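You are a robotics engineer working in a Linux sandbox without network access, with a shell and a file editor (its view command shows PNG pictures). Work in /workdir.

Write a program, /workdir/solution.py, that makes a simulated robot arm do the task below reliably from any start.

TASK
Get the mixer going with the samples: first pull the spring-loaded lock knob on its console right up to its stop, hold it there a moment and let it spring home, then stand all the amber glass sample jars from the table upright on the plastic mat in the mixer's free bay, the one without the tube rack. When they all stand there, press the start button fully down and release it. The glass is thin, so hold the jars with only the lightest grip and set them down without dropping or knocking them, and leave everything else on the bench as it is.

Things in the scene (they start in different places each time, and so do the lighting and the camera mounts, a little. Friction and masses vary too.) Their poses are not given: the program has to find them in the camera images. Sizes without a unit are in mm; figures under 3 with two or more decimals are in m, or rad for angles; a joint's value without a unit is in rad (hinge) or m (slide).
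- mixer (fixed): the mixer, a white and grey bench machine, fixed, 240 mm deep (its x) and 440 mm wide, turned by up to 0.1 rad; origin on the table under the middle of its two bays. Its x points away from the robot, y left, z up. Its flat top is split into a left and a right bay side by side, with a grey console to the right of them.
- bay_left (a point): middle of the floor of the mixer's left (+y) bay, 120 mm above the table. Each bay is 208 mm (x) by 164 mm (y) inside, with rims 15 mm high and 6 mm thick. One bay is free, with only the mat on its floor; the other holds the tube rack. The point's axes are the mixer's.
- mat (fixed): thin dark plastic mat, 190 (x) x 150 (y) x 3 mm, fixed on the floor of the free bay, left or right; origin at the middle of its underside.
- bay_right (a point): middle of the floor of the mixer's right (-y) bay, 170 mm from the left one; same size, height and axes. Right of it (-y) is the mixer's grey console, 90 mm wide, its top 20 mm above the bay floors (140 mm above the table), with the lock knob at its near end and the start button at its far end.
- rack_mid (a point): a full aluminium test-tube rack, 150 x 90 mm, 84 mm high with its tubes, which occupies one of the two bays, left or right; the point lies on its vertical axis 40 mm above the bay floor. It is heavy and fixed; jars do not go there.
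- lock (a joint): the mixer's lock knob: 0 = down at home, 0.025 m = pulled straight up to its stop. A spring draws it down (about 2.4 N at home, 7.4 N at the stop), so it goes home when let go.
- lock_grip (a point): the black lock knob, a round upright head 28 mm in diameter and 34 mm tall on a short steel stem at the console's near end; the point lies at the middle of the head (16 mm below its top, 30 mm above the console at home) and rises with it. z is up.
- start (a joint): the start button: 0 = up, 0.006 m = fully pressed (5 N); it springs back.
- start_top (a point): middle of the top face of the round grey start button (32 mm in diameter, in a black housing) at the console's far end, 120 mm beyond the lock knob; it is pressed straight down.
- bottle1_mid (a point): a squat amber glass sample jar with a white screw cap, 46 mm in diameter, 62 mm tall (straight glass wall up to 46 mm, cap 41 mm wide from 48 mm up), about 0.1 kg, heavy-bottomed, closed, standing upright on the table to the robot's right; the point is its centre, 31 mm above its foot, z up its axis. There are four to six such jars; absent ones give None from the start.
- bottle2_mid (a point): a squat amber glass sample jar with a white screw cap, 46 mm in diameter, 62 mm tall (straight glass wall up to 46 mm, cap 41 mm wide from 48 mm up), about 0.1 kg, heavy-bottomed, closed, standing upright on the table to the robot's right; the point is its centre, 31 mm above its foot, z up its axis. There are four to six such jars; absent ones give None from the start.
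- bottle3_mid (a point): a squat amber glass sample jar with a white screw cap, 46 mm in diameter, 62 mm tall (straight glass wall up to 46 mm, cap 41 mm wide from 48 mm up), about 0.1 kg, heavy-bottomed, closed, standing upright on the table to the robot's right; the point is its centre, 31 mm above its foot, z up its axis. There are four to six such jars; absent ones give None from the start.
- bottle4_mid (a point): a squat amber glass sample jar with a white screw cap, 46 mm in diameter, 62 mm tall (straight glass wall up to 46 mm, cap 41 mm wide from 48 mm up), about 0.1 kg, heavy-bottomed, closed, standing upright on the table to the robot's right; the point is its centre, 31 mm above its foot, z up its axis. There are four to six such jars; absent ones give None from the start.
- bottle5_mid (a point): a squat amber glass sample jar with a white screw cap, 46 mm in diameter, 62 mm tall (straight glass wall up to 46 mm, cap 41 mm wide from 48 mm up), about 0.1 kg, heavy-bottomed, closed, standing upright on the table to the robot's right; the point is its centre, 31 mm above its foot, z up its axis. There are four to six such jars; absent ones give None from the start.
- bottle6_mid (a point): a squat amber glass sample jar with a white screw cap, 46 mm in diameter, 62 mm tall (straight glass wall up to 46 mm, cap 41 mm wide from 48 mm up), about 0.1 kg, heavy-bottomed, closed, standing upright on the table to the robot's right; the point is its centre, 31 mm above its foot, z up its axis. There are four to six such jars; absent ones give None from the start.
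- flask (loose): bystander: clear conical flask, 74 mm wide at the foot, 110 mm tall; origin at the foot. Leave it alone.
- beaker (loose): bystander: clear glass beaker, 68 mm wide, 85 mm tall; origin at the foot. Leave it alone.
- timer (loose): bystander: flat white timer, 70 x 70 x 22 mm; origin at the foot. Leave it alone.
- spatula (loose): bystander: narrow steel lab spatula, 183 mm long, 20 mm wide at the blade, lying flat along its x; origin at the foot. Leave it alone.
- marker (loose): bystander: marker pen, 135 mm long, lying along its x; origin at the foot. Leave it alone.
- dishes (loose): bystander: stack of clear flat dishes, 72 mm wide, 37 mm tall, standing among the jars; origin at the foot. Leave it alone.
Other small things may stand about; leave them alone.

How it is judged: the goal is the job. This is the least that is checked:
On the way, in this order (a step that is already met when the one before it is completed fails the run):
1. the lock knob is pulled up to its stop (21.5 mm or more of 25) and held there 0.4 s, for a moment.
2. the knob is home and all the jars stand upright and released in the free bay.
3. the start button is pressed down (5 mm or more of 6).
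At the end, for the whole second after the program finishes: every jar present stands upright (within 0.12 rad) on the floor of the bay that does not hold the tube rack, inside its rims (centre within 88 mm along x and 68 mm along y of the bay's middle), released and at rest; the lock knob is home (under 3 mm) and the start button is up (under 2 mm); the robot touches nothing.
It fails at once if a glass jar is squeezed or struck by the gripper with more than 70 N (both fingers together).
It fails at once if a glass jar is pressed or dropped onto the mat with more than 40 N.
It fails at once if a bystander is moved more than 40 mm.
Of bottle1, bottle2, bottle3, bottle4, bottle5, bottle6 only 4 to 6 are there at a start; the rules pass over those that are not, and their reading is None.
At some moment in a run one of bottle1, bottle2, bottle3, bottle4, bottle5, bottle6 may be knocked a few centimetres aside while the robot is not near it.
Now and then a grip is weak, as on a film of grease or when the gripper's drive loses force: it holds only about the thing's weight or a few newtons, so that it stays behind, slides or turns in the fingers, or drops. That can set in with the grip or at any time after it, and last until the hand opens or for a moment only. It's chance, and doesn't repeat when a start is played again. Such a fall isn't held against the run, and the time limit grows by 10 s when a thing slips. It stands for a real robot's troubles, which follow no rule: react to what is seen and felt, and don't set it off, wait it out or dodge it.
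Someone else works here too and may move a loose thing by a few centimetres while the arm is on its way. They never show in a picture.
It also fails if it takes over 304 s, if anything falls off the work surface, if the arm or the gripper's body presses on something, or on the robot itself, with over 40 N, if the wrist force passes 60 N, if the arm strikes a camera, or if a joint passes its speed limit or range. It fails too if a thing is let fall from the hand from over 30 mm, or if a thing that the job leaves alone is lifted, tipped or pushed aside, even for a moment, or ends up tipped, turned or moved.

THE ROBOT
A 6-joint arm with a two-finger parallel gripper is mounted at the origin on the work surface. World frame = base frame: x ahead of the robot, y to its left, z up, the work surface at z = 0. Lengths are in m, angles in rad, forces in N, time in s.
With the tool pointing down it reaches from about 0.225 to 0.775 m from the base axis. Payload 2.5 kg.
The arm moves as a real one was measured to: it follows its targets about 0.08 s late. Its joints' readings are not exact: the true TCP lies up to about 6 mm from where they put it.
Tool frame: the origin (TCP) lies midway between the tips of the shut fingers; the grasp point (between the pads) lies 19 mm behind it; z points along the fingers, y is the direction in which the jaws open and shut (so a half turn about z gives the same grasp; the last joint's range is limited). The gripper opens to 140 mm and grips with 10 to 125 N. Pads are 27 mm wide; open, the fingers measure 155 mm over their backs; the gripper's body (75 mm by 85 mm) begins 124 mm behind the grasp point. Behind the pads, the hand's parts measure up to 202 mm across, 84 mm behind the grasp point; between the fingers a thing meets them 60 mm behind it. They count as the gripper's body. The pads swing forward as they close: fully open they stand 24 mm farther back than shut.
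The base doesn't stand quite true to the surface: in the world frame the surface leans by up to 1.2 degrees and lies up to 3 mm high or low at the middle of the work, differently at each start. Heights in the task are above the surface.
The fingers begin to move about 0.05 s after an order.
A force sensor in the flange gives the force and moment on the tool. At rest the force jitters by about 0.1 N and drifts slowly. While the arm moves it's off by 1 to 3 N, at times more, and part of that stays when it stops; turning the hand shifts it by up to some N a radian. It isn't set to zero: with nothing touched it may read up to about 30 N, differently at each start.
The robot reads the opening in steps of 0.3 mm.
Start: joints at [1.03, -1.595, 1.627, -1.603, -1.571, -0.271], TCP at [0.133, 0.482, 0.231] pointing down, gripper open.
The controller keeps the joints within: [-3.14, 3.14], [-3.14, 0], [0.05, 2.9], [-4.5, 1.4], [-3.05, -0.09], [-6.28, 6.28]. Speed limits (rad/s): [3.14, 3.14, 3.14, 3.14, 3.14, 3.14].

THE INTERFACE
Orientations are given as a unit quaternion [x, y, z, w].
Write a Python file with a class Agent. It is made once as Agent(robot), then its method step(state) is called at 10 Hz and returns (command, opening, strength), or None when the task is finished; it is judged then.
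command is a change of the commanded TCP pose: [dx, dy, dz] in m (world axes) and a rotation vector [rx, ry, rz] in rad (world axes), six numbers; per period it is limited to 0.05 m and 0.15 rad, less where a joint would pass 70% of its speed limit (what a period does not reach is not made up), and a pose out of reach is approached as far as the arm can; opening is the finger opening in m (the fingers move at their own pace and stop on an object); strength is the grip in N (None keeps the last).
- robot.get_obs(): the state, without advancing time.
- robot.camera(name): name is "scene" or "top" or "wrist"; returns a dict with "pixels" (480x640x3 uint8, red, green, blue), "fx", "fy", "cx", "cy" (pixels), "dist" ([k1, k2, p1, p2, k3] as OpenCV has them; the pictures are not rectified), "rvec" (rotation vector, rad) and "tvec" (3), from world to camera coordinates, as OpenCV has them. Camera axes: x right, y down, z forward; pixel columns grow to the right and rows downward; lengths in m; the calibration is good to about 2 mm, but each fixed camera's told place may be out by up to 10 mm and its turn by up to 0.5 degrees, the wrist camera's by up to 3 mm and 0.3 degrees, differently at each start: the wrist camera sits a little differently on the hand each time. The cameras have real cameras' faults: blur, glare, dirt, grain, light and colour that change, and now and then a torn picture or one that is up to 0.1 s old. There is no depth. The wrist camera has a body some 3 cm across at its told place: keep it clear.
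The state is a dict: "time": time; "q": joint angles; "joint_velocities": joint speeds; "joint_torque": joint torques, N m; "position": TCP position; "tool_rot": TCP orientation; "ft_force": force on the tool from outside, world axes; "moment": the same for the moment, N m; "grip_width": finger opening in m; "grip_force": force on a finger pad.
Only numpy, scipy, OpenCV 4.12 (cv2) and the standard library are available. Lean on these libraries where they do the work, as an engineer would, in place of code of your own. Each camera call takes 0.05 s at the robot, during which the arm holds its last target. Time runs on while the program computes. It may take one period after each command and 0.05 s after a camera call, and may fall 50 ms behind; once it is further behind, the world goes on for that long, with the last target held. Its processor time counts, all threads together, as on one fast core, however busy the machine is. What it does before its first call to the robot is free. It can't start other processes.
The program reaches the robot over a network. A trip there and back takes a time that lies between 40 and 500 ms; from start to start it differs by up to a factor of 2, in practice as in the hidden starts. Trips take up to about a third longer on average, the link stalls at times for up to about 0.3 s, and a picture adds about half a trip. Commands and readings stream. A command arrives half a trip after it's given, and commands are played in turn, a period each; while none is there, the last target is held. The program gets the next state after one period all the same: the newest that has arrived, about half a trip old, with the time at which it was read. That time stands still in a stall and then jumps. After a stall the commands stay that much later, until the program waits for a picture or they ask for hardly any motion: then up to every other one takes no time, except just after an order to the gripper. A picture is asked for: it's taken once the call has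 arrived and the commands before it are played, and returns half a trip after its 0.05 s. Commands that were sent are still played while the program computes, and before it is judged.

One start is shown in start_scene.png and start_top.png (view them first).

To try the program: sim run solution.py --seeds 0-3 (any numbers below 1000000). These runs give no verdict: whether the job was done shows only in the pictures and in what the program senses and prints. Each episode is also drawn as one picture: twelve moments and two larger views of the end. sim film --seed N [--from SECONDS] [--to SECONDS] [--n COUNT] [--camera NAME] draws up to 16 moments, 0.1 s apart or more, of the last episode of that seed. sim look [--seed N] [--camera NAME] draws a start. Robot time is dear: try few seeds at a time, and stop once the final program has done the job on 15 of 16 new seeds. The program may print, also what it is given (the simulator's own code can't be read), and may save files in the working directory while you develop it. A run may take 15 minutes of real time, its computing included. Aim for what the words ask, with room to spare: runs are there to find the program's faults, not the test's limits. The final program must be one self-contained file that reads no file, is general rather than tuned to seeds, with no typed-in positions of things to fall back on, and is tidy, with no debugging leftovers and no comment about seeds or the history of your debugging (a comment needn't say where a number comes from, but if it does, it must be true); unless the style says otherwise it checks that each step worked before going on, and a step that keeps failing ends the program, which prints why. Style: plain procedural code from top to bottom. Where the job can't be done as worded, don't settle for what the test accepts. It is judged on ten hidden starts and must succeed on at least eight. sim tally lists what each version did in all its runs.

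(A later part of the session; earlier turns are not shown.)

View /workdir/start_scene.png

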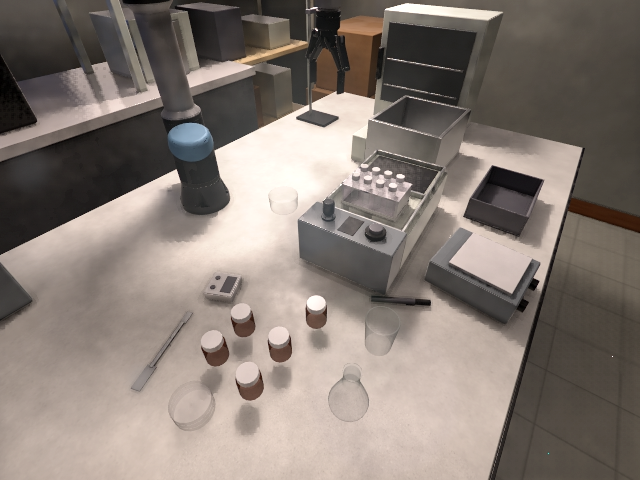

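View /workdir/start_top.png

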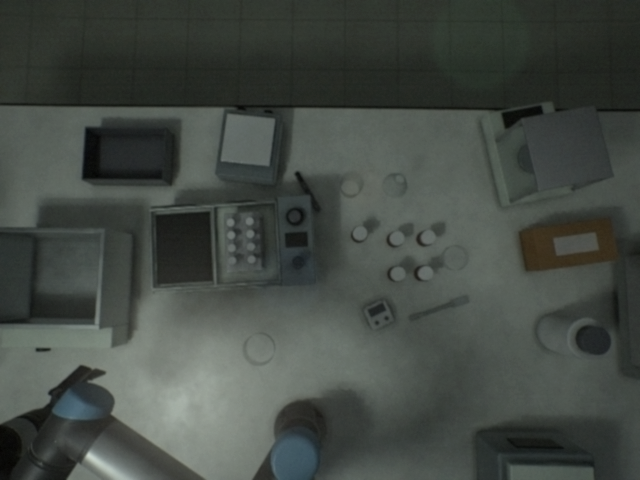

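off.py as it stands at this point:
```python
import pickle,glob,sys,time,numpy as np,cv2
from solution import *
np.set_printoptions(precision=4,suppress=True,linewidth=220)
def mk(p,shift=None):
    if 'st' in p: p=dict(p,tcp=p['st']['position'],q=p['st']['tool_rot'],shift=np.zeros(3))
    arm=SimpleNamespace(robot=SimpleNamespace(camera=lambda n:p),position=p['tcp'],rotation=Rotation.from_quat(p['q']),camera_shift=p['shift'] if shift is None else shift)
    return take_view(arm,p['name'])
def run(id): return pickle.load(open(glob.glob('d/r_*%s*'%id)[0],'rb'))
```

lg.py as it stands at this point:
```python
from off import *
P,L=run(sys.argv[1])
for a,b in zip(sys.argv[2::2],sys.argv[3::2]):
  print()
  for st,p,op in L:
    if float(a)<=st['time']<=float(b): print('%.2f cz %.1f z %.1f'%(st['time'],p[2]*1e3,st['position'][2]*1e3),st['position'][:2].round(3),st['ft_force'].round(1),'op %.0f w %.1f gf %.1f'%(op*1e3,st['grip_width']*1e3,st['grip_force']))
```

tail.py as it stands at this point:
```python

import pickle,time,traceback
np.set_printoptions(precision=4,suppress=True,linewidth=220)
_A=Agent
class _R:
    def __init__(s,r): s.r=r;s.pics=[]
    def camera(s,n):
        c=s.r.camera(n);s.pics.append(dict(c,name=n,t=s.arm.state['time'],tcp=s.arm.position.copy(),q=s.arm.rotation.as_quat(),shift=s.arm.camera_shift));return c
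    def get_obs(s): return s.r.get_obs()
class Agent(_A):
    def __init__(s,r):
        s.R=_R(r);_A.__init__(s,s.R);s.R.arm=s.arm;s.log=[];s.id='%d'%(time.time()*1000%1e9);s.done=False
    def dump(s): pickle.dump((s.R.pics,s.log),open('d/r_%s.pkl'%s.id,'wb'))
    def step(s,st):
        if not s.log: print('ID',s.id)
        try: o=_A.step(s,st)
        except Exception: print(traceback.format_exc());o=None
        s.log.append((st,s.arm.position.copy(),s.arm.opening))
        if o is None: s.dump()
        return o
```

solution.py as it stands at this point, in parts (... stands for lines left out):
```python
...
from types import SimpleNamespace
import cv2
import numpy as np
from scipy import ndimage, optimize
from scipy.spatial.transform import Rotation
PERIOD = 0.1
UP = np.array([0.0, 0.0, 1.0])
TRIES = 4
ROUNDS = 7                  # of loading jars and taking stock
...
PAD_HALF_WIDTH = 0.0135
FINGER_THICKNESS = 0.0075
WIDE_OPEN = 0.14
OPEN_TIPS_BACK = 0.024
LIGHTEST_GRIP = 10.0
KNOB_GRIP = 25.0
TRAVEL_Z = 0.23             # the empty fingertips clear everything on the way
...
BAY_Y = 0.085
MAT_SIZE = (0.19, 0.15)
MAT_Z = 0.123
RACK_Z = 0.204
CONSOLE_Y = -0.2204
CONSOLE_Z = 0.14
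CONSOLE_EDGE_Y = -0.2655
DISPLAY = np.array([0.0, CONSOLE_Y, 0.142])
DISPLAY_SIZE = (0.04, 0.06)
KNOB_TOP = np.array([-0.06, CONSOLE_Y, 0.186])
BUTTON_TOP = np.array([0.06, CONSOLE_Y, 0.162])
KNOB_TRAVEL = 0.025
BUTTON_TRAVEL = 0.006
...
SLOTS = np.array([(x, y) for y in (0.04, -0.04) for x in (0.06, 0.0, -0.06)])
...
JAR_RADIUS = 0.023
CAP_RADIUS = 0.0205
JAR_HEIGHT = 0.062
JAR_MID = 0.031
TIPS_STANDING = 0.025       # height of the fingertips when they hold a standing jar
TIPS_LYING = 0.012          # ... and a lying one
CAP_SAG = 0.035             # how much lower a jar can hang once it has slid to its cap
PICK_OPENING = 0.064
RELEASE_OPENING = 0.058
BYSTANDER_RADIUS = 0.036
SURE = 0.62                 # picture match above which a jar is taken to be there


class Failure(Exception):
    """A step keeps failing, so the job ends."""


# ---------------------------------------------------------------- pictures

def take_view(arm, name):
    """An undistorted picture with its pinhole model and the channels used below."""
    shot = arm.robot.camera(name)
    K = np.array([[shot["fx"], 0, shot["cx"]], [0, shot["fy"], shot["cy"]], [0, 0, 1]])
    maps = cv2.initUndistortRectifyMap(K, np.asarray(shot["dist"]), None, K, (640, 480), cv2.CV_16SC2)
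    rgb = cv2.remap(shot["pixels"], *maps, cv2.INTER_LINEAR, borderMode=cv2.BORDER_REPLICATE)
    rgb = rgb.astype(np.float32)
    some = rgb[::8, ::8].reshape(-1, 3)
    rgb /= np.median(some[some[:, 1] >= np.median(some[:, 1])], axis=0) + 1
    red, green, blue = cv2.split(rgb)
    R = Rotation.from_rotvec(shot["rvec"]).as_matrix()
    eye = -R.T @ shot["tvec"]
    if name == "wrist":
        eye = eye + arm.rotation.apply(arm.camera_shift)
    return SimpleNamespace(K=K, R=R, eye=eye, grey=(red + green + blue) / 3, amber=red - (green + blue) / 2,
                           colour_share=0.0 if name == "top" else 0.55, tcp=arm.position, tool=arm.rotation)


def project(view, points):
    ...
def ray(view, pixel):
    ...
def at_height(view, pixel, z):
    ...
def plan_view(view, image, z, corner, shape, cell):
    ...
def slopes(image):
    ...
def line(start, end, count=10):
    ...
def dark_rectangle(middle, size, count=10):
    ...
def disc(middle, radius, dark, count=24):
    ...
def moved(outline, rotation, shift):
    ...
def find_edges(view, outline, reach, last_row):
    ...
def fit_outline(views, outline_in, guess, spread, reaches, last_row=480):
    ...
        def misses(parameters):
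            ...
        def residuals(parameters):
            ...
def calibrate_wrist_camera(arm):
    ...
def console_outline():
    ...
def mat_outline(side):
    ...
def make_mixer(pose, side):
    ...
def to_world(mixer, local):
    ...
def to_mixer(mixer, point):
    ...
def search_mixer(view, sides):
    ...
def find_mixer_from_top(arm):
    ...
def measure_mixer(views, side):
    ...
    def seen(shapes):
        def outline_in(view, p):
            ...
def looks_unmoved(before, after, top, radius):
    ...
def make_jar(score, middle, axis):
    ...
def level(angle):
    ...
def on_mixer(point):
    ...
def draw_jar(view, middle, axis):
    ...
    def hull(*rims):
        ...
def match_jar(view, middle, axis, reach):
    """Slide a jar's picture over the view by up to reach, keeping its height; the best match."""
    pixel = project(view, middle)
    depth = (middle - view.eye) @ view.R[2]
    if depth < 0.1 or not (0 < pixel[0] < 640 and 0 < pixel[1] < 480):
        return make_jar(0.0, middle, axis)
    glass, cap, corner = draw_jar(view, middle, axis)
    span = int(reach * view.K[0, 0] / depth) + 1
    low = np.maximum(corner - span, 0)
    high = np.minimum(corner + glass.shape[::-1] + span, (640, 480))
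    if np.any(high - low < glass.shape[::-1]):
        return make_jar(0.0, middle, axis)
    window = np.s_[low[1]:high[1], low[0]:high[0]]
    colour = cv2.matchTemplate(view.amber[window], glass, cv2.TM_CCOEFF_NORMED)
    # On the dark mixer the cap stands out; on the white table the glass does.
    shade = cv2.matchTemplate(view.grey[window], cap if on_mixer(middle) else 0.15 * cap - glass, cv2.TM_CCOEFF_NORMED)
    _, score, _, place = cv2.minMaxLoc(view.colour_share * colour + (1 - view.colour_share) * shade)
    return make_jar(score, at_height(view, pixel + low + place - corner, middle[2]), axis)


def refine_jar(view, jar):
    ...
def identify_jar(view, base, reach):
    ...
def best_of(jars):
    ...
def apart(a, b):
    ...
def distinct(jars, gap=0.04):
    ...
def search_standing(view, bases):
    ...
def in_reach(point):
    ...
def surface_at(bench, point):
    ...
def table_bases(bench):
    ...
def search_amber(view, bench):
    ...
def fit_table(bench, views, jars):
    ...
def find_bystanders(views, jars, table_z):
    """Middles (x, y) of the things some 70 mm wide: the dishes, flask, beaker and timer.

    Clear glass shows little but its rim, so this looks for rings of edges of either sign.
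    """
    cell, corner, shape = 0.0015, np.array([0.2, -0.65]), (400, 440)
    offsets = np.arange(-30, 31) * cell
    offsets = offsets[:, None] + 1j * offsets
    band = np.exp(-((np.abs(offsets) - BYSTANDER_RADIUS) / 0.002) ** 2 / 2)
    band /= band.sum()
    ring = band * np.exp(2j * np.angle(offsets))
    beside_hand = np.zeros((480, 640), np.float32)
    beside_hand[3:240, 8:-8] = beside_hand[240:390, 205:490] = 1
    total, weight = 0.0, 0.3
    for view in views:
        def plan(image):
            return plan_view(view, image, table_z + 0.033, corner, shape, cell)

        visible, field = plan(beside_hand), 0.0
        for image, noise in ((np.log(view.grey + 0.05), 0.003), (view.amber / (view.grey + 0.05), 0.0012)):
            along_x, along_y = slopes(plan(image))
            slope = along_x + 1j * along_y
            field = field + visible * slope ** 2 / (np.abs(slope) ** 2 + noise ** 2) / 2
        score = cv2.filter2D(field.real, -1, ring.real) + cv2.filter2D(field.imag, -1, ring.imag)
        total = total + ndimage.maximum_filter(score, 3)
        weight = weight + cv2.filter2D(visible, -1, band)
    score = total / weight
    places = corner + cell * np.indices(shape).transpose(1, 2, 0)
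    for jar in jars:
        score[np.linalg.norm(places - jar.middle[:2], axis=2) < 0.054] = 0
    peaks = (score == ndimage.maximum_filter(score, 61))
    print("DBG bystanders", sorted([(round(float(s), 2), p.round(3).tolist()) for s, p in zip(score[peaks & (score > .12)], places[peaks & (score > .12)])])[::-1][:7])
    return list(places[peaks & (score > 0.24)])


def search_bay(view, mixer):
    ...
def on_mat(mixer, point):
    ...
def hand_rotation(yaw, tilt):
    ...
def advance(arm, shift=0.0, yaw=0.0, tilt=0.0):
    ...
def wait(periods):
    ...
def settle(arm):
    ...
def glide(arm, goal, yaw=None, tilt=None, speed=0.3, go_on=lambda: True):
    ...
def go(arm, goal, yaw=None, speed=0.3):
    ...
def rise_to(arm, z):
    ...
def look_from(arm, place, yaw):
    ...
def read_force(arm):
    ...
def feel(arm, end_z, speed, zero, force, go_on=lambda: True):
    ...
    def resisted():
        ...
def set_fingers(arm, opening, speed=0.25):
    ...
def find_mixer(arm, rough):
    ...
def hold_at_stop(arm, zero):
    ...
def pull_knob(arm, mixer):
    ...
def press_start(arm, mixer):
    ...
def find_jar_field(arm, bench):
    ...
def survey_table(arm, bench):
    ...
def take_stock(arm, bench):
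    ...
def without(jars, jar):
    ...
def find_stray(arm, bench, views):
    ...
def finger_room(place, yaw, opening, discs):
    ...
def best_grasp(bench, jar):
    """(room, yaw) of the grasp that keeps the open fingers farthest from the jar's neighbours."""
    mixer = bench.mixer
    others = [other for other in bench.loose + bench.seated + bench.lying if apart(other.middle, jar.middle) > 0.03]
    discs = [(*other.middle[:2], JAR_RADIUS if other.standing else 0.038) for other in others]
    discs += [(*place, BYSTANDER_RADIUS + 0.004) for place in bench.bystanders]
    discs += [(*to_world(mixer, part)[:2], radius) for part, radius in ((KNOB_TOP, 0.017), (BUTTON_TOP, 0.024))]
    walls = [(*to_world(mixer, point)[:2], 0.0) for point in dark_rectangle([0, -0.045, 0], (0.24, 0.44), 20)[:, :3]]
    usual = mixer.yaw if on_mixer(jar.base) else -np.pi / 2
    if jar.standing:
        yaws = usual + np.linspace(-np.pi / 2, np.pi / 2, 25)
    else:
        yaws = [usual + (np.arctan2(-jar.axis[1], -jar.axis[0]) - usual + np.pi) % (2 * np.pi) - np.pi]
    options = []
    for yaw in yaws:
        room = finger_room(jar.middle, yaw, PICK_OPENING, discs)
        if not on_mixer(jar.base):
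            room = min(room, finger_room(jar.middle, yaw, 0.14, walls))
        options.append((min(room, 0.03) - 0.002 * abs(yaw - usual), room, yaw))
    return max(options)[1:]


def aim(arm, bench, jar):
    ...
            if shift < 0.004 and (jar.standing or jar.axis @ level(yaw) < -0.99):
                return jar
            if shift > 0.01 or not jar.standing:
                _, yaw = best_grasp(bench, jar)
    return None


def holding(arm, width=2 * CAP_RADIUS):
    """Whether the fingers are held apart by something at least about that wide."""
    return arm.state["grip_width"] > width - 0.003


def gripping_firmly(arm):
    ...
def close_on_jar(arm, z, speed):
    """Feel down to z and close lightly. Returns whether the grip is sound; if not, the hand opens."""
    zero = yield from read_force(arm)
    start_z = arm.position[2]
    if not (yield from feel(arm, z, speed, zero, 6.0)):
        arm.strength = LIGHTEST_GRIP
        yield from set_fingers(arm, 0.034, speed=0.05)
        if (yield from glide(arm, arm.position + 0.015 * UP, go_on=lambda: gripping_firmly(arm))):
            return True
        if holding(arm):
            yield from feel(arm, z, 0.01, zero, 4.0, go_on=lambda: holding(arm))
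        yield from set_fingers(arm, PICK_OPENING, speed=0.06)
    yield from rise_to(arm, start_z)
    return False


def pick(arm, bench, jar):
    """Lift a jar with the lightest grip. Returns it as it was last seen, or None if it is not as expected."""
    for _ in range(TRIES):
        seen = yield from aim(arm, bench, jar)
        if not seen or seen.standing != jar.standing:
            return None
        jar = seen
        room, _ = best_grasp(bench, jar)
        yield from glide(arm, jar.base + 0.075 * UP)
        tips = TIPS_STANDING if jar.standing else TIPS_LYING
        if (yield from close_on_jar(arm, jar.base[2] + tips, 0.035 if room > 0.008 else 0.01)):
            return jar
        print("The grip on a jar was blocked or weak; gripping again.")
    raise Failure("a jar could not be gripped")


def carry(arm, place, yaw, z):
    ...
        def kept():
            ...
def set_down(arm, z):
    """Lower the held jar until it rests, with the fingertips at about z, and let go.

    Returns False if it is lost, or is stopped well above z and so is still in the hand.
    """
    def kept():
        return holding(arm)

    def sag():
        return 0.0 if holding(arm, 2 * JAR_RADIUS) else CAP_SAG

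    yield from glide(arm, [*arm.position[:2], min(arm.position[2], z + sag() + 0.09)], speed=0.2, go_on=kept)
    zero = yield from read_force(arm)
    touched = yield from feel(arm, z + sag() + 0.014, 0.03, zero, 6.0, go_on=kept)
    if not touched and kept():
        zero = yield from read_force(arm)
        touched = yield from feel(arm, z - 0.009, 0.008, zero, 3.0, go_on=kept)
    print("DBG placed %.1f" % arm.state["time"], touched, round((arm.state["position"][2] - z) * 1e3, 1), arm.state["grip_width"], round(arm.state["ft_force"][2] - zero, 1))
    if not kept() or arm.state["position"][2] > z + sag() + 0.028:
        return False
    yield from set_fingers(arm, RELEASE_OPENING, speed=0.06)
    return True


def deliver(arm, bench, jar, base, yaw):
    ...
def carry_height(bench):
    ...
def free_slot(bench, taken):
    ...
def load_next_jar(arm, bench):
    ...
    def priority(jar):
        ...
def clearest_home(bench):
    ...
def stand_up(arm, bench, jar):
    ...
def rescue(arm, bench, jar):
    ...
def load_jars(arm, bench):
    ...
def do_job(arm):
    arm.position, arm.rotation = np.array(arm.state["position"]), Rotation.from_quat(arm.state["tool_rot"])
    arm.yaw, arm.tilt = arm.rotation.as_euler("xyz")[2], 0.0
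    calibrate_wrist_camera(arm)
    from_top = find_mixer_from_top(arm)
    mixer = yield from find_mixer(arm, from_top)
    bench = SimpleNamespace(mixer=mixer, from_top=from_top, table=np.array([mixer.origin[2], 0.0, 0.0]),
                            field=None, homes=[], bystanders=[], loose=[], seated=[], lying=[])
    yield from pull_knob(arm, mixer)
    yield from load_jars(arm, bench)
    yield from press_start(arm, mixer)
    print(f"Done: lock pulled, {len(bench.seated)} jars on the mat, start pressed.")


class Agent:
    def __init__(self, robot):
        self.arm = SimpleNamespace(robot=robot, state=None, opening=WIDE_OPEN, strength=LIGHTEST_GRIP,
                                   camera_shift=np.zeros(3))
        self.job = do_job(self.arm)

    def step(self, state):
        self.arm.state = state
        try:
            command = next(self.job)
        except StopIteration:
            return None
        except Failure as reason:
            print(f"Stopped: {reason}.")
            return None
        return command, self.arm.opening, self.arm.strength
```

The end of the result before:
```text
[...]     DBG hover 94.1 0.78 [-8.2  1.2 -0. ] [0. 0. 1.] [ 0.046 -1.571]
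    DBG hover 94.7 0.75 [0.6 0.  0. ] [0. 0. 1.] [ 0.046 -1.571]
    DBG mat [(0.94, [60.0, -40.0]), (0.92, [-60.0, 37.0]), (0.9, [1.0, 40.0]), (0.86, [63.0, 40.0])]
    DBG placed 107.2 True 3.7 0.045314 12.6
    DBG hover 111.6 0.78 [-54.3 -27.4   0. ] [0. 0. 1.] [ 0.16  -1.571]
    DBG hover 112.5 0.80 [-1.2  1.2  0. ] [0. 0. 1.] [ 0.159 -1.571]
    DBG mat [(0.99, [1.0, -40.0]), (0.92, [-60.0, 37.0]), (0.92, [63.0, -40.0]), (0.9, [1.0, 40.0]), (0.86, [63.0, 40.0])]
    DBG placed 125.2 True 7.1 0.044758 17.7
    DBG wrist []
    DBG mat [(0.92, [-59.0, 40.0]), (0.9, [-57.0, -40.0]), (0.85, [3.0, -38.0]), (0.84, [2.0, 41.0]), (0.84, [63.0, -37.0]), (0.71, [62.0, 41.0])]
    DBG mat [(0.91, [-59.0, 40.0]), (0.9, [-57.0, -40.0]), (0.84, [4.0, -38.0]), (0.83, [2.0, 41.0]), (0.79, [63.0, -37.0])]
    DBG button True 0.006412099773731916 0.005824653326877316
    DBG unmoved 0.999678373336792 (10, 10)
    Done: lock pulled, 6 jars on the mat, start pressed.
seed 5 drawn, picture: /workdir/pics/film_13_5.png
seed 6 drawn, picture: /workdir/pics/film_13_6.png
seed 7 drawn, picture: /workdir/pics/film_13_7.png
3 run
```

```bash
cd /workdir; sed -i "s/s.id='%d'%(time.time()\*1000%1e9)/s.id='%06d'%(abs(r.get_obs()['ft_force'][:2]@[1234567,7654321])%1e6)/" tail.py; cat > an10.py <<'E'
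from off import *
P,L=run('450206');print(L[-1][0]['time'])
ims=[]
for p in P:
    if p['name']=='wrist' and p['tcp'][2]<.1:
        v=mk(p);j=refine_jar(v,match_jar(v,p['tcp']-.054*UP,UP,.02))
        g,c,k=draw_jar(v,j.middle,UP);w=np.s_[k[1]:k[1]+g.shape[0],k[0]:k[0]+g.shape[1]]
        f=lambda a,b:round(float(cv2.matchTemplate(a,b,cv2.TM_CCOEFF_NORMED)[0,0]),2)
        rel=v.amber/(v.grey+.1)
        print(p['t'],f(v.amber[w],g),f(rel[w],g),f(v.grey[w],.15*c-g))
        ims.append(np.vstack([cv2.resize(np.clip(x,0,255).astype('u1'),(200,220)) for x in(v.grey[w]*200,v.amber[w]*900+80,rel[w]*700+80,g*200+c*60)]))
cv2.imwrite('a.png',np.hstack(ims[:12]))
E
python3 an10.py; sim film --seed 7 --from 68 --to 74 --n 8 --camera wrist; sim film --seed 5 --from 84 --to 96 --n 8 --camera wrist
```

View /workdir/a.png

```text
168.2
24.5083 0.63 0.64 0.46
25.0333 0.67 0.69 0.57
42.8167 0.73 0.73 0.28
46.5583 0.8 0.81 0.28
47.2667 0.7 0.72 0.38
65.575 0.21 0.21 0.17
66.4667 0.72 0.72 0.27
70.375 0.83 0.84 0.36
70.9667 0.72 0.76 0.45
89.025 0.67 0.71 0.67
107.8083 0.71 0.72 0.48
108.4167 0.7 0.71 0.4
127.475 0.69 0.71 0.61
132.8833 0.67 0.69 0.5
picture: /workdir/pics/part_0_7.png
picture: /workdir/pics/part_1_5.png
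```

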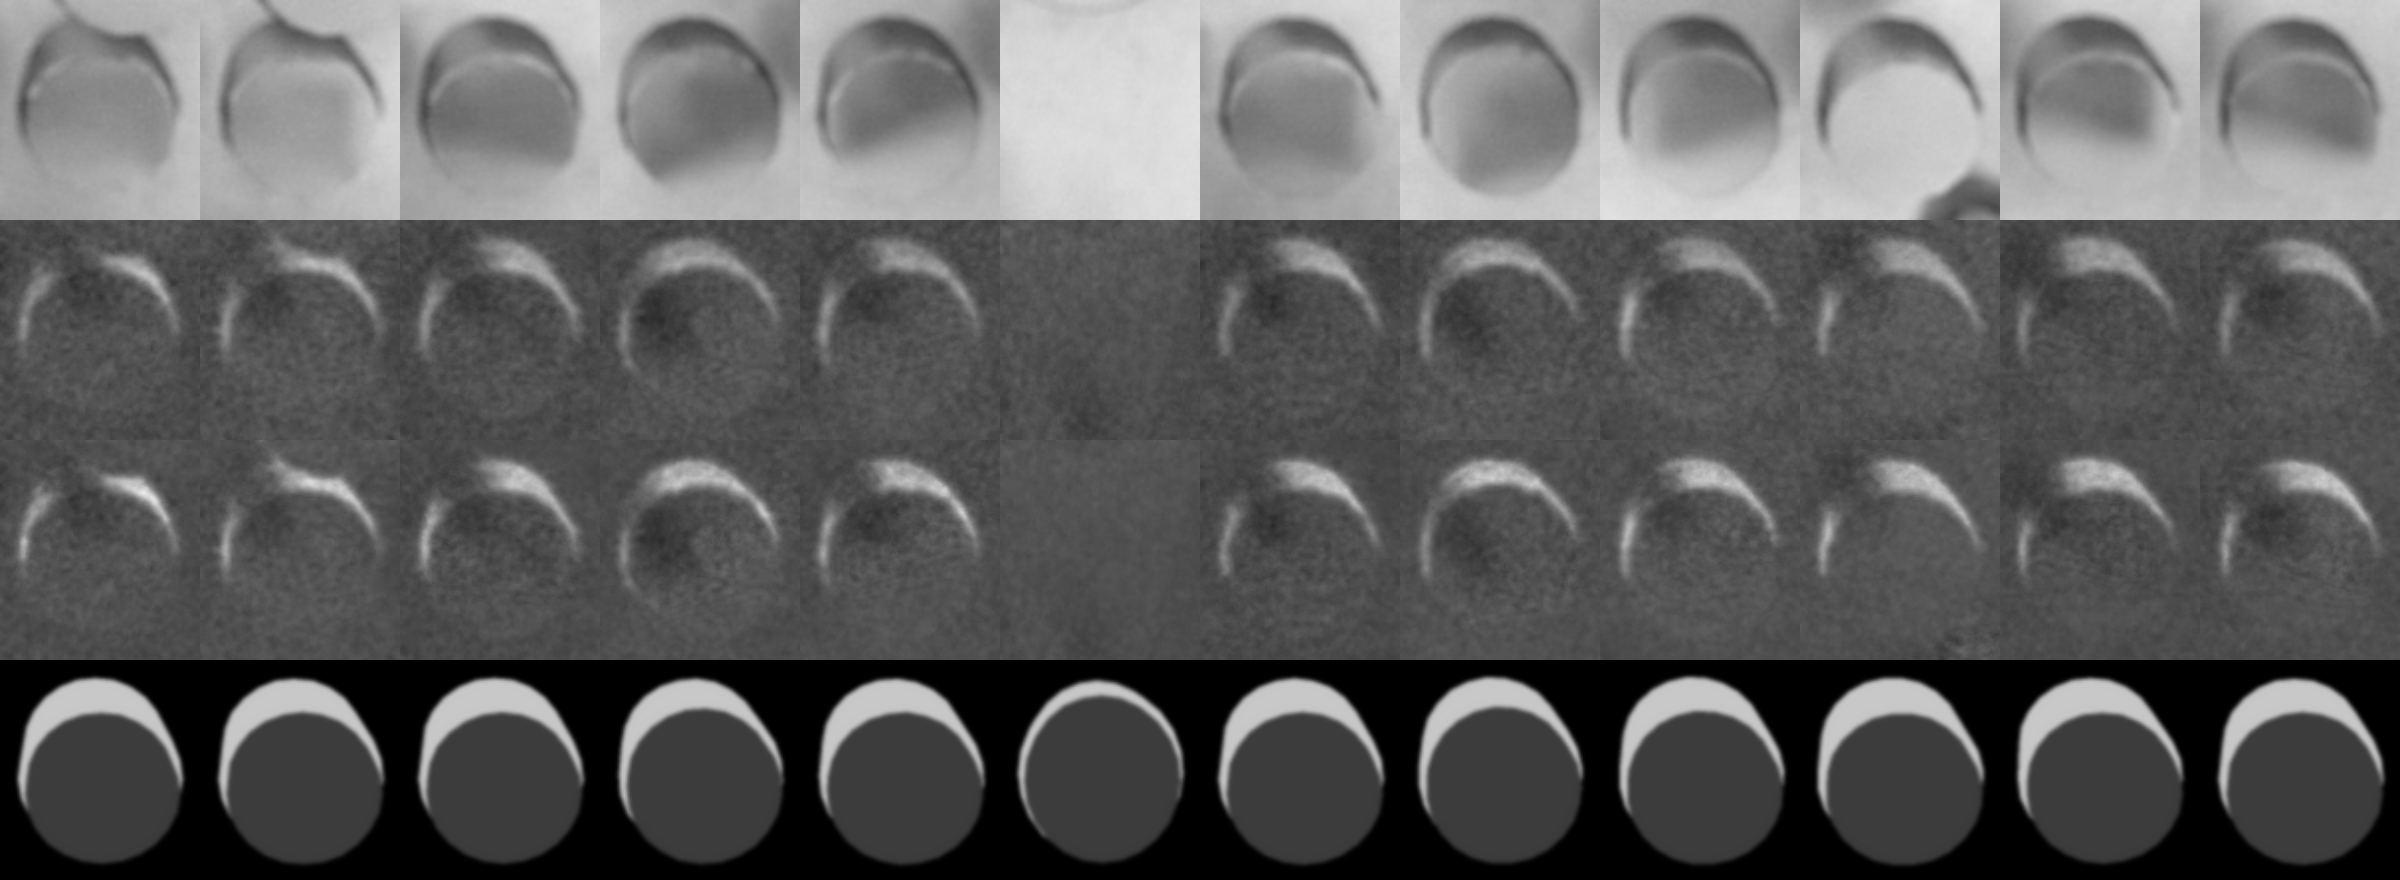

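View /workdir/pics/part_0_7.png

View /workdir/pics/part_1_5.png

```bash
cd /workdir; python3 lg.py 450206 129.5 133 145.5 148
```

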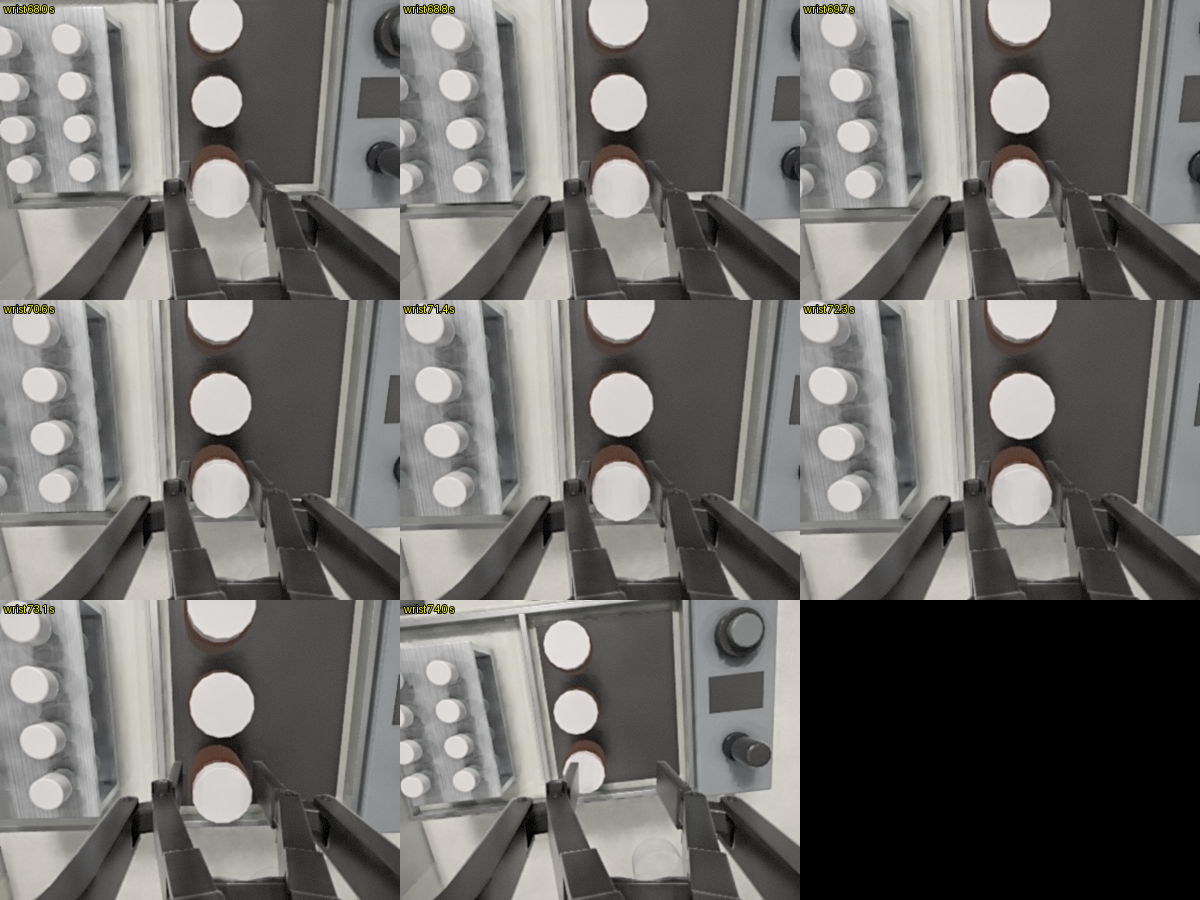

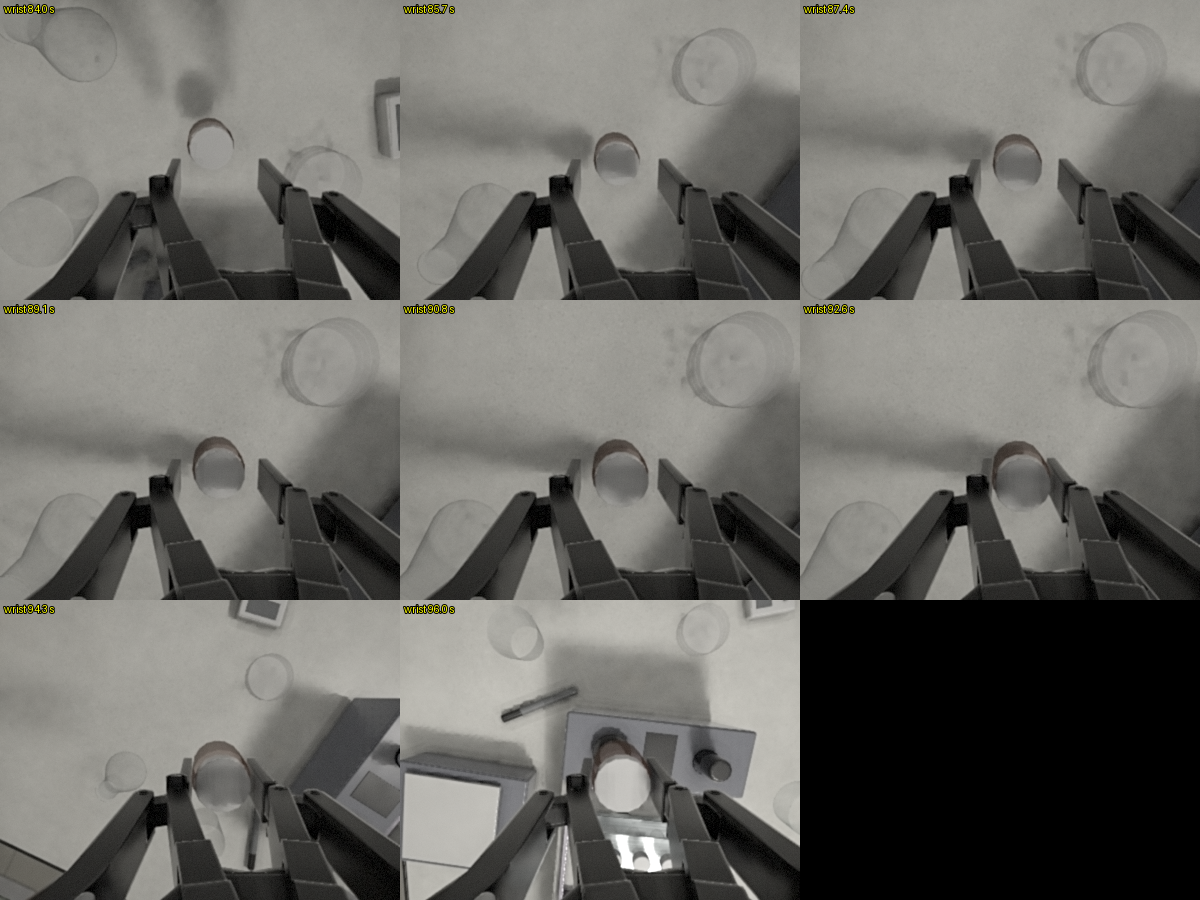

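```text

129.59 cz 29.8 z 37.3 [ 0.51 -0.45] [-11.1  15.7   2. ] op 64 w 63.9 gf 0.0
129.69 cz 28.8 z 33.9 [ 0.51 -0.45] [-10.6  16.7   3.2] op 64 w 63.9 gf 0.0
129.78 cz 28.8 z 30.7 [ 0.51 -0.45] [-10.9  16.7   2.2] op 64 w 63.9 gf 0.0
129.89 cz 28.8 z 28.9 [ 0.51 -0.45] [-11.4  16.3   3.1] op 64 w 63.9 gf 0.0
129.99 cz 28.8 z 28.7 [ 0.51 -0.45] [-11.6  16.3   3.5] op 59 w 63.9 gf 0.0
130.09 cz 28.8 z 28.7 [ 0.51 -0.45] [-11.5  16.1   3. ] op 54 w 63.1 gf 0.0
130.19 cz 28.8 z 28.8 [ 0.51 -0.45] [-11.4  16.1   3.2] op 49 w 58.1 gf 0.0
130.29 cz 28.8 z 28.7 [ 0.51 -0.45] [-11.5  16.1   3. ] op 44 w 53.1 gf 0.0
130.39 cz 28.8 z 28.8 [ 0.51 -0.45] [-11.4  16.2   3. ] op 39 w 48.1 gf 0.0
130.49 cz 28.8 z 28.9 [ 0.51  -0.451] [-11.2  16.6   4.3] op 34 w 45.0 gf 10.5
130.59 cz 32.5 z 28.9 [ 0.51  -0.451] [-11.1  16.6   4.4] op 34 w 45.0 gf 10.5
130.69 cz 31.5 z 29.0 [ 0.51 -0.45] [-10.9  17.1   2.1] op 34 w 45.3 gf 4.7
130.79 cz 30.5 z 31.5 [ 0.51 -0.45] [-10.4  16.7   2.9] op 34 w 45.3 gf 2.7
130.89 cz 29.5 z 31.7 [ 0.51  -0.451] [-10.2  15.9   3.1] op 34 w 45.3 gf 2.6
130.99 cz 28.8 z 30.8 [ 0.51 -0.45] [-9.4 16.2  3.1] op 34 w 45.3 gf 2.7
131.09 cz 28.8 z 29.7 [ 0.51 -0.45] [-9.3 16.1  2.6] op 34 w 45.3 gf 2.7
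131.19 cz 28.8 z 28.9 [ 0.51 -0.45] [-10.6  16.4   3. ] op 34 w 45.3 gf 2.7
131.28 cz 28.8 z 28.8 [ 0.51 -0.45] [-10.3  16.7   3.2] op 40 w 45.3 gf 2.7
131.38 cz 28.8 z 28.8 [ 0.51 -0.45] [-10.3  16.5   3.3] op 46 w 45.3 gf 2.7
131.49 cz 28.8 z 28.9 [ 0.51  -0.451] [-10.5  16.2   2.5] op 52 w 45.3 gf 4.5
131.59 cz 28.8 z 28.8 [ 0.51 -0.45] [-11.1  16.4   2.6] op 58 w 47.0 gf 0.0
131.69 cz 28.8 z 28.8 [ 0.51 -0.45] [-10.8  16.3   2.9] op 64 w 52.8 gf 0.0
131.79 cz 28.8 z 28.8 [ 0.51 -0.45] [-10.8  16.4   2.8] op 64 w 58.9 gf 0.0
131.89 cz 33.5 z 28.8 [ 0.51 -0.45] [-10.7  16.1   2.8] op 64 w 63.9 gf 0.0
131.99 cz 46.0 z 29.0 [ 0.51 -0.45] [-10.7  16.4   2.3] op 64 w 63.9 gf 0.0
132.08 cz 61.5 z 32.5 [ 0.51 -0.45] [-10.2  17.2   1.5] op 64 w 63.9 gf 0.0
132.19 cz 74.0 z 43.8 [ 0.51 -0.45] [-10.5  16.6   1.1] op 64 w 63.9 gf 0.0
132.29 cz 78.8 z 58.6 [ 0.51 -0.45] [-12.8  17.9   1.7] op 64 w 63.9 gf 0.0
132.39 cz 83.8 z 71.5 [ 0.51  -0.451] [-11.3  17.1   4.3] op 64 w 63.9 gf 0.0
132.49 cz 88.8 z 78.1 [ 0.51  -0.451] [-11.2  16.8   3.1] op 64 w 63.9 gf 0.0
132.58 cz 88.8 z 82.5 [ 0.51 -0.45] [-11.   16.    1.8] op 64 w 63.9 gf 0.0
132.69 cz 88.8 z 87.7 [ 0.51  -0.451] [-10.6  16.    3.1] op 64 w 63.9 gf 0.0
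132.79 cz 88.8 z 88.8 [ 0.51  -0.451] [-11.6  16.6   2.5] op 64 w 63.9 gf 0.0
132.88 cz 86.3 z 88.8 [ 0.51 -0.45] [-11.1  16.8   2.4] op 64 w 63.9 gf 0.0

145.54 cz 163.5 z 164.2 [0.464 0.268] [-7.  19.3  1.8] op 34 w 45.0 gf 10.4
145.65 cz 162.7 z 164.2 [0.464 0.268] [-7.  19.3  1.7] op 34 w 45.0 gf 10.4
145.74 cz 161.9 z 163.8 [0.464 0.268] [-6.8 19.5  1.9] op 34 w 45.0 gf 10.4
145.85 cz 161.1 z 163.0 [0.464 0.268] [-6.7 19.1  1.7] op 34 w 45.0 gf 10.4
145.95 cz 160.3 z 162.2 [0.464 0.268] [-7.1 19.3  1.8] op 34 w 45.0 gf 10.4
146.04 cz 159.5 z 161.4 [0.464 0.268] [-7.4 19.   2.1] op 34 w 45.0 gf 10.4
146.15 cz 158.7 z 160.6 [0.464 0.268] [-6.2 18.9  2.6] op 34 w 45.0 gf 10.4
146.18 cz 157.9 z 160.3 [0.464 0.268] [-6.8 18.9  2. ] op 34 w 45.0 gf 10.4
146.18 cz 157.1 z 160.3 [0.464 0.268] [-6.8 18.9  2. ] op 34 w 45.0 gf 10.4
146.45 cz 156.3 z 158.6 [0.464 0.268] [-6.9 19.5  2.1] op 34 w 45.0 gf 10.4
146.55 cz 155.5 z 158.4 [0.464 0.268] [-6.9 19.5  1.6] op 34 w 45.0 gf 10.4
146.65 cz 154.7 z 157.6 [0.464 0.268] [-6.2 19.7  2.3] op 34 w 45.0 gf 10.4
146.75 cz 153.9 z 156.8 [0.464 0.268] [-7.7 19.3  2.3] op 34 w 45.0 gf 10.4
146.84 cz 153.1 z 156.0 [0.464 0.268] [-7.8 19.3  1.9] op 34 w 45.0 gf 10.4
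146.95 cz 152.3 z 155.2 [0.464 0.268] [-7.3 18.7  2.8] op 34 w 45.0 gf 10.5
147.05 cz 152.3 z 154.9 [0.464 0.268] [-8.3 18.6 12.3] op 34 w 45.0 gf 11.2
147.14 cz 152.3 z 154.7 [0.464 0.268] [-9.1 17.8 17. ] op 34 w 45.0 gf 11.6
147.25 cz 152.3 z 154.2 [0.465 0.268] [-10.3  16.6  23.6] op 40 w 45.0 gf 12.3
147.35 cz 152.3 z 154.2 [0.465 0.268] [-11.2  16.7  27.3] op 46 w 45.0 gf 12.5
147.45 cz 152.3 z 154.1 [0.465 0.268] [-11.   16.4  26.8] op 52 w 45.0 gf 12.5
147.55 cz 152.3 z 153.1 [0.464 0.268] [-7.5 19.3  2.3] op 58 w 45.9 gf 0.0
147.65 cz 152.3 z 152.4 [0.464 0.268] [-7.7 19.6  2.5] op 58 w 51.7 gf 0.0
147.75 cz 157.5 z 152.3 [0.464 0.268] [-7.5 19.6  2.7] op 58 w 57.8 gf 0.0
147.85 cz 171.8 z 152.3 [0.464 0.268] [-7.6 19.5  2.6] op 58 w 58.1 gf 0.0
147.95 cz 191.2 z 154.2 [0.464 0.268] [-6.9 20.   2.6] op 58 w 58.1 gf 0.0
```

```bash
cd /workdir; python3 - <<'E'
s=open('solution.py').read()
def rep(a,b):
    global s
    assert s.count(a)==1,(a,s.count(a))
    s=s.replace(a,b)
rep('colour_share=0.0 if name == "top" else 0.55,','colour_share=COLOUR_SHARE[name],')
rep('''

class Failure''','''COLOUR_SHARE = {"top": 0.0, "scene": 0.5, "wrist": 0.7}     # of that match; the rest is brightness


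class Failure''')
rep('''    _, score, _, place = cv2.minMaxLoc(view.colour_share * colour + (1 - view.colour_share) * shade)
''','''    share = view.colour_share * (0.4 if on_mixer(middle) and axis[2] > 0.5 else 1.0)
    _, score, _, place = cv2.minMaxLoc(share * colour + (1 - share) * shade)
''')
a=s.index('def aim(');b=s.index('def holding')
s=s[:a]+'''def look_around(view, bench, jar):
    """Note the jars standing around one, as any may have been moved. Returns that one as now seen."""
    steps = (-0.05, 0.0, 0.05)
    bench.nearby = search_standing(view, [surface_at(bench, jar.base + [x, y, 0]) for x in steps for y in steps])
    unclaimed = [seen for seen in bench.nearby
                 if all(apart(seen.base, other.base) > 0.015 for other in bench.loose + bench.seated)]
    print("DBG around", [(round(j.score, 2), ((j.base - jar.base) * 1e3).round().tolist()) for j in bench.nearby])
    if jar.standing and unclaimed:
        return min(unclaimed, key=lambda seen: apart(seen.base, jar.base))
    return jar


def aim(arm, bench, jar):
    """Hover over a jar until it is seen right under the fingers. Returns it as seen, or None."""
    for _ in range(2):
        _, yaw = best_grasp(bench, jar)
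        yield from rise_to(arm, TRAVEL_Z)
        yield from glide(arm, [*jar.base[:2], arm.position[2]], yaw, speed=0.4)
        arm.opening = WIDE_OPEN
        yield from go(arm, jar.base + 0.16 * UP)
        jar = look_around(take_view(arm, "wrist"), bench, jar)
        arm.opening = PICK_OPENING
        yield from glide(arm, jar.base + 0.13 * UP, best_grasp(bench, jar)[1])
        for _ in range(TRIES):
            yield from go(arm, jar.base + 0.08 * UP)
            seen = identify_jar(take_view(arm, "wrist"), jar.base, 0.03)
            print("DBG hover %.1f %.2f" % (arm.state["time"], seen.score), ((seen.base - jar.base) * 1e3).round(1), seen.axis.round(2), np.round(best_grasp(bench, seen), 3))
            if seen.score < 0.5:
                continue
            shift, jar = apart(seen.base, jar.base), seen
            if shift > 0.015:
                break
            if not jar.standing and jar.axis @ level(arm.yaw) > -0.99:
                yield from glide(arm, arm.position, best_grasp(bench, jar)[1])
            elif shift < 0.005:
                return jar
    return None


'''+s[b:]
rep('''    others = [other for other in bench.loose + bench.seated + bench.lying if apart(other.middle, jar.middle) > 0.03]''',
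'''    others = [other for other in bench.loose + bench.seated + bench.lying + bench.nearby
              if apart(other.middle, jar.middle) > 0.035]''')
rep('seated=[], lying=[])','seated=[], lying=[], nearby=[])')
rep('''        room, _ = best_grasp(bench, jar)
        yield from glide(arm, jar.base + 0.075 * UP)
''','''        room, _ = best_grasp(bench, jar)
        bench.nearby = []
        yield from glide(arm, jar.base + 0.075 * UP)
''')
rep('''        if (yield from glide(arm, arm.position + 0.015 * UP''','''        arm.weakest_grip = arm.state["grip_force"]
        if (yield from glide(arm, arm.position + 0.015 * UP''')
rep('''    touched = yield from feel(arm, z + sag() + 0.014, 0.03, zero, 6.0, go_on=kept)
''','''    slide = 0.022 if arm.weakest_grip < 0.7 * LIGHTEST_GRIP else 0.0
    touched = yield from feel(arm, z + max(sag(), slide) + 0.013, 0.03, zero, 6.0, go_on=kept)
''')
rep("z - 0.009, 0.008, zero, 3.0","z - 0.009, 0.005, zero, 2.5")
rep('''camera_shift=np.zeros(3))''','''weakest_grip=0.0, camera_shift=np.zeros(3))''')
rep('''        self.arm.state = state
''','''        self.arm.state = state
        self.arm.weakest_grip = min(self.arm.weakest_grip, state["grip_force"])
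''')
rep("return list(places[peaks & (score > 0.24)])","return list(places[peaks & (score > 0.26)])")
open('solution.py','w').write(s)
E
cat > an11.py <<'E'
from off import *
P,L=run('450206')
for p in P:
    if p['name']=='wrist' and p['tcp'][2]<.1:
        v=mk(p);b=p['tcp']-.085*UP
        print(round(refine_jar(v,match_jar(v,b+.031*UP,UP,.03)).score,2),round(refine_jar(v,best_of(match_jar(v,b+.023*UP,level(k*np.pi/6),.03) for k in range(12))).score,2),end=' | ')
m=make_mixer([ 0.5237,0.2246,0.0019,0.005,0.0043,0.0114],1);bench=SimpleNamespace(mixer=m,table=np.zeros(3),loose=[],seated=[])
import solution;solution.SURE=.4
for f in sorted(glob.glob('d/f_*')):
    p=pickle.load(open(f,'rb'))[0][7];print([round(j.score,2) for j in search_standing(mk(p),table_bases(bench))])
for p in P:
    if p['name']=='wrist' and abs(p['tcp'][2]-.33)<.001: print([round(j.score,2) for j in search_standing(mk(p),table_bases(bench))],[(round(j.score,2),j.standing) for j in search_amber(mk(p),bench)])
E
python3 an11.py
cat > sab.py <<'E'

# development only: drop the second jar once, at a place chosen by the start
_B=Agent
class Agent(_B):
    n=0;was=False;left=0;fired=False
    def step(s,st):
        o=_B.step(s,st)
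        if o is None: return o
        h=st['grip_force']>5 and st['grip_width']>.04
        if h and not s.was: s.n+=1
        s.was=h
        if not s.fired and h and s.n>=2 and TRIG(st['position']): s.fired=True;s.left=2;print('SABOTAGE',st['time'],st['position'])
        if s.left: s.left-=1;return o[0],.06,o[2]
        return o
E
(cat solution.py tail.py sab.py; echo "TRIG=lambda p:p[1]>-.17 and p[2]>.2") > dev.py;  sim run dev.py --seeds 8
```

```text
0.58 0.49 | 0.64 0.5 | 0.59 0.55 | 0.64 0.51 | 0.6 0.5 | 0.22 0.6 | 0.59 0.52 | 0.69 0.42 | 0.64 0.49 | 0.67 0.37 | 0.64 0.48 | 0.61 0.49 | 0.67 0.43 | 0.62 0.47 | [0.94, 0.91, 0.91, 0.9, 0.88, 0.41]
[0.93, 0.93, 0.93, 0.9, 0.66, 0.55]
[0.88, 0.85, 0.84, 0.79, 0.75, 0.57, 0.53, 0.49, 0.44, 0.44, 0.44, 0.43, 0.43]
[0.87, 0.86, 0.85, 0.84]
[0.88, 0.88, 0.53]
[0.92, 0.92, 0.91, 0.86, 0.63, 0.48, 0.44, 0.44, 0.43, 0.42]
[0.94, 0.92] [(0.94, np.True_), (0.92, np.True_)]
[0.95, 0.94, 0.94, 0.9, 0.77, 0.72, 0.52, 0.47] [(0.94, np.True_), (0.95, np.True_), (0.94, np.True_), (0.9, np.True_), (0.72, np.True_)]
[0.93, 0.9, 0.9, 0.89, 0.88, 0.71, 0.51] [(0.88, np.True_), (0.93, np.True_), (0.89, np.True_), (0.9, np.True_), (0.69, np.False_), (0.89, np.True_)]
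[0.94, 0.92, 0.92, 0.89, 0.64, 0.5] [(0.95, np.True_), (0.92, np.True_), (0.89, np.True_), (0.92, np.True_), (0.65, np.False_), (0.57, np.False_)]
[0.94, 0.92, 0.9, 0.9, 0.85, 0.79, 0.53, 0.5, 0.49] [(0.79, np.True_), (0.94, np.True_), (0.9, np.True_), (0.9, np.True_), (0.92, np.True_), (0.85, np.True_)]
[0.52, 0.46] [(0.61, np.False_), (0.53, np.False_), (0.5, np.False_)]
[0.52] [(0.77, np.False_), (0.52, np.False_)]
[0.53] [(0.58, np.False_)]
[0.4] [(0.66, np.False_)]
seed 8: ran (101.39 s, 5.64 s of it while the program computed)
  peaks (forces smoothed over 0.04 s; joint_speed as a share of its limit): {'wrist_N': 25.65, 'joint_speed': 0.59}; upsets: ['bottle5 knocked at 16.1 s', 'bottle2 was moved 16 mm at 46.0 s']
  printed:
    ID 983844
    DBG mixer 0.8311709594726563 [ 0.5202  0.2481 -0.0025  0.0026  0.0003  0.0543  0.0103  0.0025 -0.0173] [148  89  86]
    DBG knob True 0.025824537240150713 -22.035571033436916
    DBG unmoved 0.9995665550231934 (10, 10)
    DBG scene [(0.92, [0.565, -0.171]), (0.89, [0.438, -0.349]), (0.89, [0.506, -0.434]), (0.77, [0.431, -0.265]), (0.72, [0.61, -0.137])]
    DBG wrist [([0.558, -0.17], [0.82, 0.93, 0.9, 0.93]), ([0.51, -0.439], [0.93, 0.88, 0.92]), ([0.435, -0.201], [0.85, 0.73, 0.93]), ([0.433, -0.27], [0.92]), ([0.436, -0.354], [0.86, 0.91, 0.92, 0.83])]
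    DBG heights [[0.5202, 0.2481, -0.0025], [0.5609, -0.1706, -0.0021], [0.508, -0.4365, 0.0036], [0.4337, -0.201, -0.0018], [0.44, -0.3533, 0.0005]]
    DBG bystanders [(0.6, [0.719, -0.289]), (0.51, [0.552, -0.266]), (0.44, [0.72, -0.101]), (0.4, [0.33, -0.232]), (0.29, [0.695, -0.644]), (0.25, [0.689, -0.001]), (0.25, [0.621, -0.647])]
    DBG around [(0.9, [4.0, 2.0, 0.0])]
    DBG hover 25.6 0.88 [-0.6 -0.   0. ] [0. 0. 1.] [ 0.044 -1.571]
    DBG mat []
    DBG placed 40.5 True 0.4 0.045314 9.5
    DBG around [(0.91, [1.0, 4.0, -0.0])]
    DBG hover 46.5 0.86 [-0.7  0.5  0. ] [0. 0. 1.] [ 0.031 -1.833]
    DBG mat [(0.84, [65.0, 37.0])]
    SABOTAGE 52.075 [ 0.4399 -0.165   0.2514]
    A jar slipped out of the fingers.
    DBG wrist [([0.511, -0.437], [0.93, 0.89, 0.92]), ([0.446, -0.341], [0.91, 0.9, 0.92, 0.88]), ([0.323, -0.141], [0.65, 0.65])]
    DBG mat [(0.96, [62.0, 42.0])]
    DBG mat [(0.96, [62.0, 42.0])]
    DBG stray namespace(score=0.7064625024795532, middle=array([ 0.5996, -0.2867,  0.0228]), axis=array([ 0.6238, -0.7816,  0.    ]), standing=np.False_, base=array([ 0.5996, -0.2867, -0.0002])) namespace(score=0.3103301227092743, middle=array([ 0.5706, -0.2685,  0.0309]), axis=array([0., 0., 1.]), standing=np.True_, base=array([ 0.5706, -0.2685, -0.0001]))
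    DBG stray namespace(score=0.6866796016693115, middle=array([0.3502, 0.2074, 0.0188]), axis=array([-0.5427,  0.84  ,  0.    ]), standing=np.False_, base=array([ 0.3502,  0.2074, -0.0042])) namespace(score=0.25667333602905273, middle=array([0.3493, 0.1708, 0.0188]), axis=array([-1.,  0.,  0.]), standing=np.False_, base=array([ 0.3493,  0.1708, -0.0042]))
    DBG stray namespace(score=0.6491382718086243, middle=array([ 0.3797, -0.2708,  0.0226]), axis=array([ 0.7336, -0.6796,  0.    ]), standing=np.False_, base=array([ 0.3797, -0.2708, -0.0004])) namespace(score=0.30349308252334595, middle=array([ 0.4041, -0.2846,  0.0227]), axis=array([-1.,  0.,  0.]), standing=np.False_, base=array([ 0.4041, -0.2846, -0.0003]))
    DBG stray namespace(score=0.555526614189148, middle=array([0.4777, 0.0293, 0.16  ]), axis=array([ 0.05  , -0.9988,  0.    ]), standing=np.False_, base=array([0.4777, 0.0293, 0.137 ])) namespace(score=0.5489081740379333, middle=array([0.4777, 0.0279, 0.16  ]), axis=array([-0., -1.,  0.]), standing=np.False_, base=array([0.4777, 0.0279, 0.137 ]))
    DBG stray namespace(score=0.6683294773101807, middle=array([0.374 , 0.1726, 0.0191]), axis=array([ 0.05  , -0.9988,  0.    ]), standing=np.False_, base=array([ 0.374 ,  0.1726, -0.0039])) namespace(score=0.29824984073638916, middle=array([0.347 , 0.1399, 0.0191]), axis=array([-1.,  0.,  0.]), standing=np.False_, base=array([ 0.347 ,  0.1399, -0.0039]))
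    DBG stray namespace(score=0.5907298922538757, middle=array([0.5736, 0.1998, 0.2244]), axis=array([-0.05  ,  0.9988,  0.    ]), standing=np.False_, base=array([0.5736, 0.1998, 0.2014])) namespace(score=0.4970994293689728, middle=array([0.5879, 0.1945, 0.2324]), axis=array([0., 0., 1.]), standing=np.True_, base=array([0.5879, 0.1945, 0.2014]))
    DBG stray namespace(score=0.8200816512107849, middle=array([0.3865, 0.0236, 0.0203]), axis=array([-0.9801, -0.1987,  0.    ]), standing=np.False_, base=array([ 0.3865,  0.0236, -0.0027])) namespace(score=0.2666889727115631, middle=array([ 0.3927, -0.0012,  0.0203]), axis=array([1., 0., 0.]), standing=np.False_, base=array([ 0.3927, -0.0012, -0.0027]))
    DBG stray namespace(score=0.6007949709892273, middle=array([0.5804, 0.1486, 0.2243]), axis=array([0.9689, 0.2474, 0.    ]), standing=np.False_, base=array([0.5804, 0.1486, 0.2013])) namespace(score=0.47330811619758606, middle=array([0.6208, 0.1839, 0.2243]), axis=array([-1.,  0.,  0.]), standing=np.False_, base=array([0.6208, 0.1839, 0.2013]))
    DBG stray namespace(score=0.5577693581581116, middle=array([0.4757, 0.0221, 0.16  ]), axis=array([-0.05  , -0.9988,  0.    ]), standing=np.False_, base=array([0.4757, 0.0221, 0.137 ])) namespace(score=0.5423511266708374, middle=array([0.4778, 0.027 , 0.16  ]), axis=array([-0.05  , -0.9988,  0.    ]), standing=np.False_, base=array([0.4778, 0.027 , 0.137 ]))
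    DBG stray namespace(score=0.5392394065856934, middle=array([0.4531, 0.023 , 0.16  ]), axis=array([-1.,  0.,  0.]), standing=np.False_, base=array([0.4531, 0.023 , 0.137 ])) namespace(score=0.5313351154327393, middle=array([0.4787, 0.028 , 0.16  ]), axis=array([-0., -1.,  0.]), standing=np.False_, base=array([0.4787, 0.028 , 0.137 ]))
    DBG stray namespace(score=0.5739494562149048, middle=array([ 0.1523, -0.3373,  0.0234]), axis=array([1., 0., 0.]), standing=np.False_, base=array([ 0.1523, -0.3373,  0.0004])) namespace(score=0.31583327054977417, middle=array([ 0.1301, -0.3847,  0.0232]), axis=array([-1.,  0.,  0.]), standing=np.False_, base=array([ 0.1301, -0.3847,  0.0002]))
    Stopped: a jar is missing and cannot be found.
seed 8 drawn, picture: /workdir/pics/film_14_8.png
1 run
```

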